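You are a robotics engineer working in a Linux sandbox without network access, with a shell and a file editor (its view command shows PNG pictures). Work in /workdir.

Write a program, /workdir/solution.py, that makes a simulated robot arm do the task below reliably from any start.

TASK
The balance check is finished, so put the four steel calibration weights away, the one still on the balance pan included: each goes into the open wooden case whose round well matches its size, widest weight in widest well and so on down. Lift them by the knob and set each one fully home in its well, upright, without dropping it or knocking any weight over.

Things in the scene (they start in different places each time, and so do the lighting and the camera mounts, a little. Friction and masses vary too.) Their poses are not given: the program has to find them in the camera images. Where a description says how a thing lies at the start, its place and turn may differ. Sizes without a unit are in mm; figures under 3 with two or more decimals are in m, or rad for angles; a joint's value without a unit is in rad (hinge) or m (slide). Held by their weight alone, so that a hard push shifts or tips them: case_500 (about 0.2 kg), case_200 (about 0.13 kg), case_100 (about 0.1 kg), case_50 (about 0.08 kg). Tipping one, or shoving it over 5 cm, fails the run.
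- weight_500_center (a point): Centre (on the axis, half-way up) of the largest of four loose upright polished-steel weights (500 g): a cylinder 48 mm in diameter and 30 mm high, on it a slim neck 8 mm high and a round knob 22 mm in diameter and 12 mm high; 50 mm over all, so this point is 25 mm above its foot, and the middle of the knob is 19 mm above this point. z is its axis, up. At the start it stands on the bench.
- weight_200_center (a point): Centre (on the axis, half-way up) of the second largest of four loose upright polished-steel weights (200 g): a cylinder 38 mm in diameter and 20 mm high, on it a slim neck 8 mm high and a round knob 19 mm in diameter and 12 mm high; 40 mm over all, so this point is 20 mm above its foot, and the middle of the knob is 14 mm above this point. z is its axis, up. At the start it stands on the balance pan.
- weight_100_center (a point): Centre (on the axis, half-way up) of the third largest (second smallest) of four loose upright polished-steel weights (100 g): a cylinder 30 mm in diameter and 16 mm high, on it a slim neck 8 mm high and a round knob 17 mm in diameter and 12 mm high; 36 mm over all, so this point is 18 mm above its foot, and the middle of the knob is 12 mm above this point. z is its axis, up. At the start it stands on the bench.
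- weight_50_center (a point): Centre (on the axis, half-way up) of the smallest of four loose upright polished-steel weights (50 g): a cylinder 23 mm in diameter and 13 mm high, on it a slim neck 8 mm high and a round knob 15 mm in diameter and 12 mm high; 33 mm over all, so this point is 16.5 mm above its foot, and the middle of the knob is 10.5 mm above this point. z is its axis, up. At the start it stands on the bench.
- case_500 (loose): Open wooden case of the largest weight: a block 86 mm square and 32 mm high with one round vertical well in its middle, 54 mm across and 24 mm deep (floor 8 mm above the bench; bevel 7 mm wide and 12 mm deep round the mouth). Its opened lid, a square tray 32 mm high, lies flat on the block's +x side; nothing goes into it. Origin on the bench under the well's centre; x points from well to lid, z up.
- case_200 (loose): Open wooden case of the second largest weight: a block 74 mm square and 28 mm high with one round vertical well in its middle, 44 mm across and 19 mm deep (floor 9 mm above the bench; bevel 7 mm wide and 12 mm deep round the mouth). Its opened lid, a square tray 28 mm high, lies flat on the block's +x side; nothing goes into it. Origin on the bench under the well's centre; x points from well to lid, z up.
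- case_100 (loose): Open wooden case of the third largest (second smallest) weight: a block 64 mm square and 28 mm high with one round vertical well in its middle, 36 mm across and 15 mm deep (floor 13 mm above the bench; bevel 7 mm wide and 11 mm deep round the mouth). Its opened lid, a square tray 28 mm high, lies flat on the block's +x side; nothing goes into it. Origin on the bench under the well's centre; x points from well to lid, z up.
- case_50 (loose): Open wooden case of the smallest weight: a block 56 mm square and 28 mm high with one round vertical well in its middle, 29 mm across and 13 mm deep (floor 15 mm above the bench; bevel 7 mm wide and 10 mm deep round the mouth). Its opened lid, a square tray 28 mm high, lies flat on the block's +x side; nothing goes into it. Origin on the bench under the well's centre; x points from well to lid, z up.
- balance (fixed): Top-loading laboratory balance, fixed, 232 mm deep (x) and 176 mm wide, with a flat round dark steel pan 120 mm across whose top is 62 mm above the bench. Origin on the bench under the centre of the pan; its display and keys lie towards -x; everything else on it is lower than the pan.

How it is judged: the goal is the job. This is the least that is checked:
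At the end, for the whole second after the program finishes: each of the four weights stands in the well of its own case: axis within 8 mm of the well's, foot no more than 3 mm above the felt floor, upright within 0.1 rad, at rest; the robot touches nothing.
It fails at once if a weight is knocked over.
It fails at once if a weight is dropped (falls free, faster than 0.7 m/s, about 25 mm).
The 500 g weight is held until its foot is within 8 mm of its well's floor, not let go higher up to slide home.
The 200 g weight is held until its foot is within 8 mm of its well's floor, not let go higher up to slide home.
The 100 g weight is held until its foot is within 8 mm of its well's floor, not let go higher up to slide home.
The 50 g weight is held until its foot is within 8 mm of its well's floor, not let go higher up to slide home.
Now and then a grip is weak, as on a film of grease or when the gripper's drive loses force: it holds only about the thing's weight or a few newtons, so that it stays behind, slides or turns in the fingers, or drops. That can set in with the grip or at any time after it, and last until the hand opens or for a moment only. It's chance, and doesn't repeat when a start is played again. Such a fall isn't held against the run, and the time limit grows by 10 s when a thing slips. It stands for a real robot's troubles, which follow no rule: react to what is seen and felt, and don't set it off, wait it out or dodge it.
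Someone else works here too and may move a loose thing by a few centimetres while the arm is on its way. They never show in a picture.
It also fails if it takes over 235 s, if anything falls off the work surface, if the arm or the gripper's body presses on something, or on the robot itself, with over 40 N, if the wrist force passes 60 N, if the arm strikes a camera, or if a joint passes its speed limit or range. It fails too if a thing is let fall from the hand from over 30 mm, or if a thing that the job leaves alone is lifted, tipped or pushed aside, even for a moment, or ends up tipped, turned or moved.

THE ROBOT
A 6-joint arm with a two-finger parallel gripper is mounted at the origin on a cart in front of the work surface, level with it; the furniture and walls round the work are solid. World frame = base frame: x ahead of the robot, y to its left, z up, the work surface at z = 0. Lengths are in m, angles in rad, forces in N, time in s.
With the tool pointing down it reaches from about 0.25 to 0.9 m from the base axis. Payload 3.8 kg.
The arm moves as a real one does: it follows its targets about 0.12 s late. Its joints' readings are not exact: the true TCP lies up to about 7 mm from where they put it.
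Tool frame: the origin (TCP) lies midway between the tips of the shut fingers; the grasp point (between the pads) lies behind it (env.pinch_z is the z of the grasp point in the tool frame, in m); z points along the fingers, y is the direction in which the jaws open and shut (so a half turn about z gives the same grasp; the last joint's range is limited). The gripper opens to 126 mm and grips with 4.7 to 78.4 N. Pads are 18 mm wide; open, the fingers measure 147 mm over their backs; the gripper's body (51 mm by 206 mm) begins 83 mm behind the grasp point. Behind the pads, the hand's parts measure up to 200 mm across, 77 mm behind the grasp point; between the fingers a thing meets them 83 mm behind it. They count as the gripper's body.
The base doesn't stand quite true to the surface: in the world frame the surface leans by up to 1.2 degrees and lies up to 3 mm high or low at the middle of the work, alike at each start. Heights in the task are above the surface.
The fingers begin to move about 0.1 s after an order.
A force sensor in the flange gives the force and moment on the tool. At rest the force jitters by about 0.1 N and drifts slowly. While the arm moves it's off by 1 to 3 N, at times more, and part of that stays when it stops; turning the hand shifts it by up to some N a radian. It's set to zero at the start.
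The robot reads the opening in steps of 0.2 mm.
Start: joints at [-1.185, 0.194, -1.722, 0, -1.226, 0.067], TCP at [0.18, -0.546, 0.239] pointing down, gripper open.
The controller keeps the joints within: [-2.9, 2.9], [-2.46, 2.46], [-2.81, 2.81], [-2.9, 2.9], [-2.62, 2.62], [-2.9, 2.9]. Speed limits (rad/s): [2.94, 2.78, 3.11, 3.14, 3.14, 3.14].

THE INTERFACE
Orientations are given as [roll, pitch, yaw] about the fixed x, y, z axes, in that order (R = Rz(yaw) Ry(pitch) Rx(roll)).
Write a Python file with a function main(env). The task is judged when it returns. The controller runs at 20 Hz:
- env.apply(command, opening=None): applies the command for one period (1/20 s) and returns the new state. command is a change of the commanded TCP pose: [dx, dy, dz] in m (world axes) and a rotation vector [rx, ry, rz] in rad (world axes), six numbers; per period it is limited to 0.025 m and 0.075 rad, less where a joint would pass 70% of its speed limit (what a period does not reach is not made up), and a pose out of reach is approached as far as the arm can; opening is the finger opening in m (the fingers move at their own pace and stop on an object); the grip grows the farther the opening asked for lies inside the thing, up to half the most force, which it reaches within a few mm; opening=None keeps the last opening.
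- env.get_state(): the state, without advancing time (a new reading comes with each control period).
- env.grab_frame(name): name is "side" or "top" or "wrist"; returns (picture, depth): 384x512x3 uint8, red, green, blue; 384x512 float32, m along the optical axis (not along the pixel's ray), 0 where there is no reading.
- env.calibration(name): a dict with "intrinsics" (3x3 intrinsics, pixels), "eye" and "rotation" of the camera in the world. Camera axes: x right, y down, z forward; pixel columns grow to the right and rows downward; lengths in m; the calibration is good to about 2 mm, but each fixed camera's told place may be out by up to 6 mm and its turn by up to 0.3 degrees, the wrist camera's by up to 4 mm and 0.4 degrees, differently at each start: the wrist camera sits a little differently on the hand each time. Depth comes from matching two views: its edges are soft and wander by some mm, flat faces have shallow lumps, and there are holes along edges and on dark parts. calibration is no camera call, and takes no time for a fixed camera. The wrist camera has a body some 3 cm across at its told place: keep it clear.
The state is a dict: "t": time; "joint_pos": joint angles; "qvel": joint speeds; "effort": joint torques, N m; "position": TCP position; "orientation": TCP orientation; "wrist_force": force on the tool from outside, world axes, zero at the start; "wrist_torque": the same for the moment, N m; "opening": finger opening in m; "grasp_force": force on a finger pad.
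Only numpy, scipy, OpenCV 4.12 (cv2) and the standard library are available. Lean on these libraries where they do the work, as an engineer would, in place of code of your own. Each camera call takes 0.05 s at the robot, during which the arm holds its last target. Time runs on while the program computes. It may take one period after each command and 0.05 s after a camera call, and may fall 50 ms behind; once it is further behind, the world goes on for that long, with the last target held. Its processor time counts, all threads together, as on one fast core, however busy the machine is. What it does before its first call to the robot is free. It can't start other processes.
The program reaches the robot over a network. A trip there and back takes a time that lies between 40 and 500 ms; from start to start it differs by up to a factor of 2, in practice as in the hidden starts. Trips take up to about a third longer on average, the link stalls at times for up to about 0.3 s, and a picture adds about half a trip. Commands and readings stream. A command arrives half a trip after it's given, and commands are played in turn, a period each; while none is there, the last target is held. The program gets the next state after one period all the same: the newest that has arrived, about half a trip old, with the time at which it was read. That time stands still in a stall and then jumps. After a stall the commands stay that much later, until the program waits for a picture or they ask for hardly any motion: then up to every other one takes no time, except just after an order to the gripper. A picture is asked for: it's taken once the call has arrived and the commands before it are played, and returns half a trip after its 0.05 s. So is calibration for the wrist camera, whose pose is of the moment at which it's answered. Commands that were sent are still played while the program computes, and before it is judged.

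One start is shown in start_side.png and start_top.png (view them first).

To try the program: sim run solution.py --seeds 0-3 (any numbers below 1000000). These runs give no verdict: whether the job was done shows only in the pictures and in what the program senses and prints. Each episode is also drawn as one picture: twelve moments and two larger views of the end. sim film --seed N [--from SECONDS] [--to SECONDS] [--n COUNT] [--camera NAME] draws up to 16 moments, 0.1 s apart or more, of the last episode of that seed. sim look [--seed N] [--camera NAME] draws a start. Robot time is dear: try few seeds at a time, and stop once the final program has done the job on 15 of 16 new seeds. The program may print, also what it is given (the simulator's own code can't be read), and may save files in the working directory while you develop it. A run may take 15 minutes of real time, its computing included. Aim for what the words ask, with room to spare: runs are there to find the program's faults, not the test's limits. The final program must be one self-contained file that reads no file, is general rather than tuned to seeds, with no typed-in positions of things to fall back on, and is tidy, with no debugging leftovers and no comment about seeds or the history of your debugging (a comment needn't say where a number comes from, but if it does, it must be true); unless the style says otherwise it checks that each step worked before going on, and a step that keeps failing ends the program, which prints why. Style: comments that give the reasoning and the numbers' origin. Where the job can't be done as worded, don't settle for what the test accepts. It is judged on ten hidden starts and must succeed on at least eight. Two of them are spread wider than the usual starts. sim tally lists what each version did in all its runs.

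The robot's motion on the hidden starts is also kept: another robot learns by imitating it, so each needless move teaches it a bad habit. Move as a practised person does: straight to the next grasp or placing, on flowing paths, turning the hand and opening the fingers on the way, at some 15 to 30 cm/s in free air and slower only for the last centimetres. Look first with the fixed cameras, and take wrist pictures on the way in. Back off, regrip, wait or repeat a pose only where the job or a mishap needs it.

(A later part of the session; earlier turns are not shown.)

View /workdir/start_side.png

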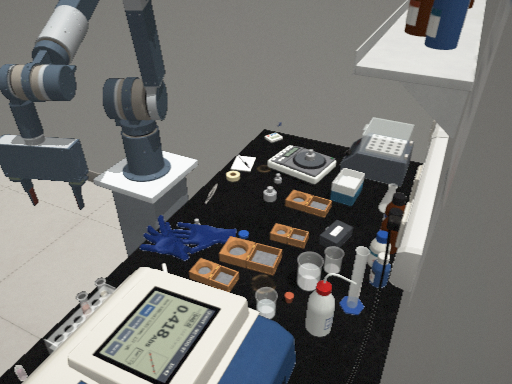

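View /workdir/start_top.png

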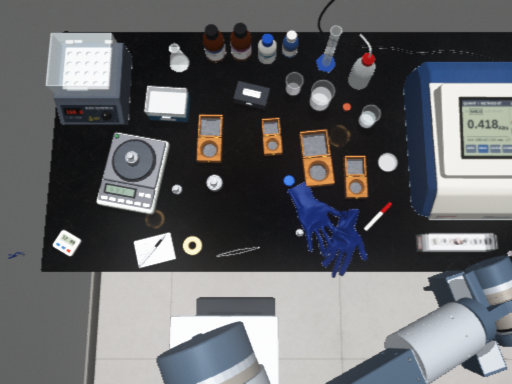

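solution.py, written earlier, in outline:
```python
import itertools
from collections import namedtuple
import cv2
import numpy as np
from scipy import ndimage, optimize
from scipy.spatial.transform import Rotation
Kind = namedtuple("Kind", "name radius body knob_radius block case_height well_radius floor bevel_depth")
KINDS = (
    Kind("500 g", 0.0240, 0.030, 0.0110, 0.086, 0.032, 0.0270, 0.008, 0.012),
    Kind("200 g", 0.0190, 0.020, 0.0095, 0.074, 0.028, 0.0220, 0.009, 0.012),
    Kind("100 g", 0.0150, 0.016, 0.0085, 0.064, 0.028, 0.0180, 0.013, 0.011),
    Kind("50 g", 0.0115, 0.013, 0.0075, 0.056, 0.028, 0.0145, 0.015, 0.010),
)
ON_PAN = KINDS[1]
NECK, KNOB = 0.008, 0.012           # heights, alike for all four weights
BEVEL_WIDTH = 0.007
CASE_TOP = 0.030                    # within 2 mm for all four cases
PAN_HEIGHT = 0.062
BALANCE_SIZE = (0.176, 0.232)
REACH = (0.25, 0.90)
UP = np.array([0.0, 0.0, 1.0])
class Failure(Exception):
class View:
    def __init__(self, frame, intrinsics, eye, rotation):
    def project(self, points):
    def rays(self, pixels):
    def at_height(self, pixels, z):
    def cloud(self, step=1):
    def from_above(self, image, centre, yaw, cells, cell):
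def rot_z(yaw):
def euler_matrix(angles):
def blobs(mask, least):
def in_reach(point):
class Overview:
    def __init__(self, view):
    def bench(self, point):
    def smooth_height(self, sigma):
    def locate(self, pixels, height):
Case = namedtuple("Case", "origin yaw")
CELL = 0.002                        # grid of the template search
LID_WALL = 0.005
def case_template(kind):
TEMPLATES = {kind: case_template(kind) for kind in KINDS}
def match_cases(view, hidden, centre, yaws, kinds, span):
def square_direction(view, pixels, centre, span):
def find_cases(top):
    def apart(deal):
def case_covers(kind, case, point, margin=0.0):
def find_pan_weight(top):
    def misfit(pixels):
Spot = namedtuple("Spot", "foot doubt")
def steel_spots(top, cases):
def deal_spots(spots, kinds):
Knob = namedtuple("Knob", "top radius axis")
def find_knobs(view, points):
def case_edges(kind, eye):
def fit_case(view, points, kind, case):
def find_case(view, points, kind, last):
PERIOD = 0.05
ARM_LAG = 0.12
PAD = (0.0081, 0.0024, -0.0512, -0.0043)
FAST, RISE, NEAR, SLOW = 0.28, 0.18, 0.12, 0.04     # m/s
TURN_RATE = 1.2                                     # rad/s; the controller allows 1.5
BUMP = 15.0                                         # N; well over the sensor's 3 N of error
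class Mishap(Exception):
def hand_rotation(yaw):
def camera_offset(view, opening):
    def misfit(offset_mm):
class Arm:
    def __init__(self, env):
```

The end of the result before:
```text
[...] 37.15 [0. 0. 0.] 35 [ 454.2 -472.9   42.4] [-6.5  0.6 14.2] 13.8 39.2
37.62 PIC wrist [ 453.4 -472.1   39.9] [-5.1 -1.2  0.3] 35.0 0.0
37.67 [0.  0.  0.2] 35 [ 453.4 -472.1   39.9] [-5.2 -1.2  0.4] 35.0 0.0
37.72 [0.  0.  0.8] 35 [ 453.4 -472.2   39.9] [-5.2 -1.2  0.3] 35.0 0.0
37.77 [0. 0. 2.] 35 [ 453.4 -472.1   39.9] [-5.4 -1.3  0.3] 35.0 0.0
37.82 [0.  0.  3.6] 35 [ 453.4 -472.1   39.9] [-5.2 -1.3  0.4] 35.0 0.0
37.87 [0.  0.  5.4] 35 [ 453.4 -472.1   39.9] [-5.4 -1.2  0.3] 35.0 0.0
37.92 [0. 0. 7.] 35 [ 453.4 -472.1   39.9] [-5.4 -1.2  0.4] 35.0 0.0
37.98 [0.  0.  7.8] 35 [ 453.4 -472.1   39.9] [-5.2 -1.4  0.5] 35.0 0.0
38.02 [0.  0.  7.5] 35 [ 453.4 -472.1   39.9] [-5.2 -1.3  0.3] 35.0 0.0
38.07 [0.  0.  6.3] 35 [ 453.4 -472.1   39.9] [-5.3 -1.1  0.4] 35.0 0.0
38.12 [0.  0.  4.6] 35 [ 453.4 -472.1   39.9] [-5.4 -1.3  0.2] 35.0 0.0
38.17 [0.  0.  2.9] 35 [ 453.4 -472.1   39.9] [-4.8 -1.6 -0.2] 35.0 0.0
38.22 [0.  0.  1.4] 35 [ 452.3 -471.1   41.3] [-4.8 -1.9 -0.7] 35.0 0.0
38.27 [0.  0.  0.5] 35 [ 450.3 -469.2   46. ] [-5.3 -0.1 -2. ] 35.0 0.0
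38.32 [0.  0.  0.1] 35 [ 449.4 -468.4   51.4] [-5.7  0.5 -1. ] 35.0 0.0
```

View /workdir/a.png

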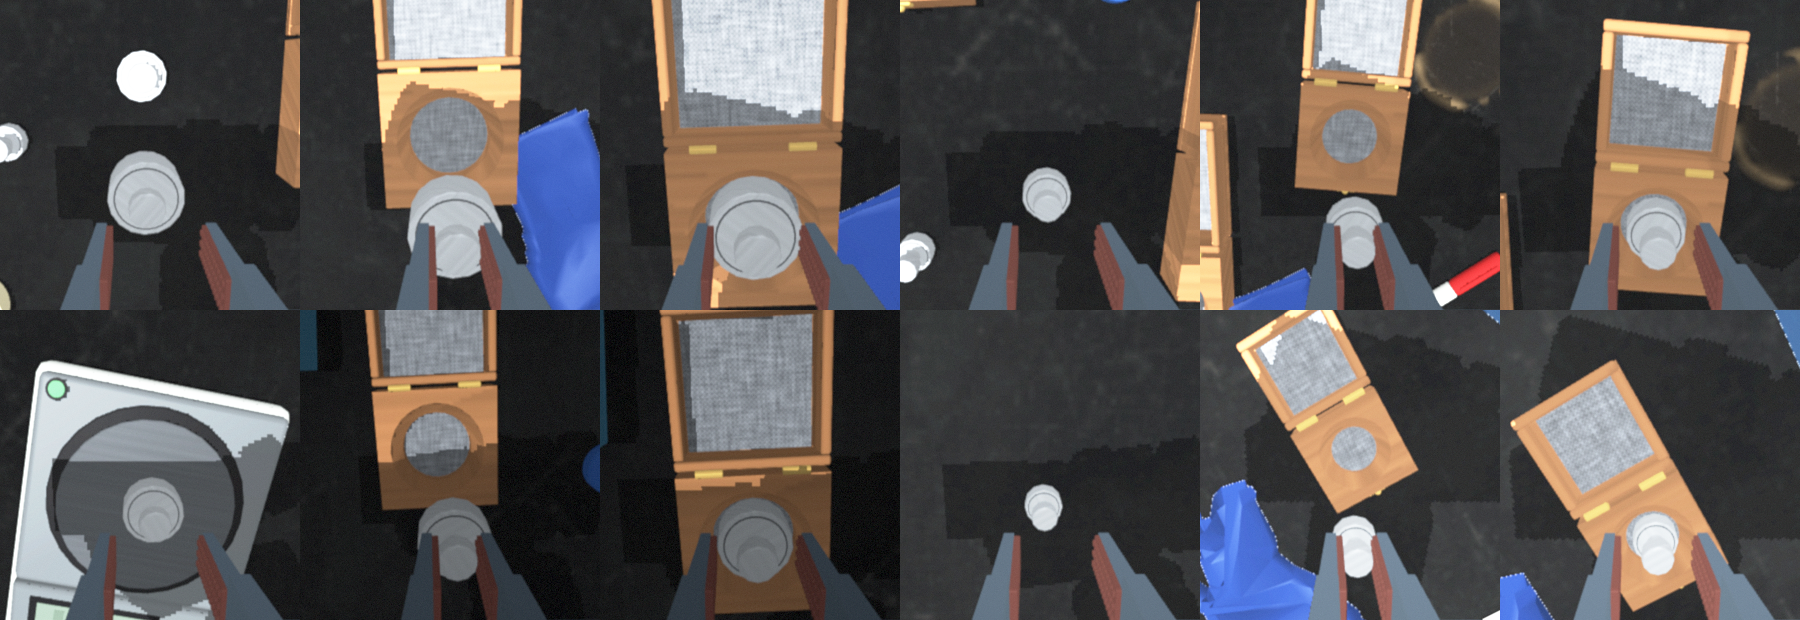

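```bash
cd /workdir; cat solution.py > exp.py; cat >> exp.py <<'E'
def main(env):
    np.set_printoptions(precision=2, suppress=True, linewidth=200)
    job=Job(env);arm=job.arm
    for kind in (KINDS[0],KINDS[2]):
        grasp = job.feet[kind] + UP * (kind.body + TIP_GAP);w=2*kind.knob_radius
        arm.opening=w+.02;job.travel(pose_at(grasp+UP*.055,0));view,points=arm.look(.2)
        ex=grasp+UP*.015
        k=min(find_knobs(view, points), key=lambda k: np.linalg.norm(k.top - ex))
        arm.pose[:3]=arm.state['position']
        sh=k.top-UP*.02
        arm.opening=w+.004;arm.glide([(pose_at(sh+UP*.03,0),.1),(pose_at(sh+UP*.004,0),.03)]);arm.hold(.5);arm.tare()
        arm.glide([(pose_at(sh-UP*.008,0),.003)],lambda:arm.force[2]>3,PERIOD)
        print('tip touch',(arm.state['position']-sh)*1e3,arm.force)
        arm.glide([(pose_at(sh+UP*.011,0),.03)])
        for sq in ((.001,.002,.003,.004,.0015) if kind is KINDS[0] else (.002,)):
            arm.opening=w-sq;arm.hold(.7);print(sq,arm.state['opening'],arm.state['grasp_force'])
        for i in range(7):
            arm.glide([(arm.pose-(0,0,.0012,0),.03)],blend=.1);arm.hold(.45);print((arm.pose[2]-sh[2])*1e3,(arm.state['position']-sh)*1e3,arm.force,arm.state['grasp_force'])
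            if arm.force[2]>36:break
        arm.opening=w+.02;arm.hold(.5)
E
sim run exp.py --seeds 4
cat > t3.py <<'E'
import pickle,glob
from solution import *
def load(v):
    w=View(v['f'],v['K'],v['eye'],v['R']);w.hand=v['hand'];return w,w.cloud()
if __name__=='__main__':
  ims=[]
  for f in sorted(glob.glob('data/r_*'))[:2]:
    r=[];rr=[]
    for v in pickle.load(open(f,'rb'))['views'][1::3]:
        w,P=load(v);L=(P-v['s']['position'])@euler_matrix(v['s']['orientation'])
        h=cv2.applyColorMap(np.clip(np.nan_to_num(.02-L[...,2])/.045*255,0,255).astype('u1'),cv2.COLORMAP_TURBO)
        r.append(cv2.resize(h[190:310,225:345],None,fx=3.5,fy=3.5,interpolation=0));rr.append(cv2.resize(w.rgb[190:310,225:345,::-1],None,fx=3.5,fy=3.5,interpolation=0))
    ims+=[np.hstack(rr),np.hstack(r)]
  cv2.imwrite('a.png',np.vstack(ims))
E
python3 t3.py
```

View /workdir/a.png

```text
seed 4: ran (29.44 s, 0.07 s of it while the program computed)
  peaks (forces smoothed over 0.04 s; joint_speed as a share of its limit): {'wrist_N': 30.01, 'joint_speed': 0.2}
  printed:
    tip touch [-0.02 -0.19  0.76] [-0.5   0.92  3.45]
    0.001 0.021338 15.81255555152893
    0.002 0.020884 39.086111448705196
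    0.003 0.020884 39.193267934024334
    0.004 0.020884 39.19350743293762
    0.0015 0.021110999999999998 26.443048319779336
    9.800000000000002 [ 0.53 -0.2  10.93] [ 0.07  0.47 -5.59] 26.441911244764924
    8.600000000000003 [ 0.7  -0.2  10.88] [-0.25  0.99 -5.45] 26.440099286846817
    7.400000000000004 [ 1.2  -0.22  8.67] [-3.31  2.23 18.39] 26.975187028292567
    6.200000000000004 [ 1.86 -0.23  7.91] [-2.    2.05 20.19] 27.796194073744118
    5.000000000000004 [ 2.43 -0.26  6.92] [-1.28  2.8  20.15] 28.43907585600391
    3.8000000000000047 [ 2.85 -0.27  5.93] [-1.25  3.11 19.93] 28.42501715174876
    2.600000000000005 [ 3.2  -0.27  4.89] [-1.18  3.65 19.65] 28.38178447127575
    tip touch [-0.62 -0.47  0.32] [-0.9  -0.28  5.01]
    0.002 0.015889999999999998 37.089306861162186
    9.799999999999995 [-0.76  0.03 10.38] [-0.48 -0.62 -1.65] 37.10128717124462
    8.599999999999996 [ 0.14  0.12 10.11] [-0.37 -0.2  -1.48] 37.10164926946163
    7.399999999999997 [0.11 0.1  8.65] [-3.71  0.2  25.49] 37.54848204553127
    6.1999999999999975 [0.87 0.16 7.88] [-2.68 -1.04 26.59] 38.71959999203682
    4.999999999999997 [1.27 0.19 6.85] [-3.14 -2.48 29.46] 39.209960885345936
    3.799999999999998 [1.65 0.23 5.8 ] [-2.45 -3.68 28.54] 39.1980991512537
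    2.5999999999999983 [2.01 0.25 4.73] [-2.27 -3.89 27.22] 39.19580306857824
seed 4 drawn, picture: /workdir/pics/film_34_4.png
1 run
```

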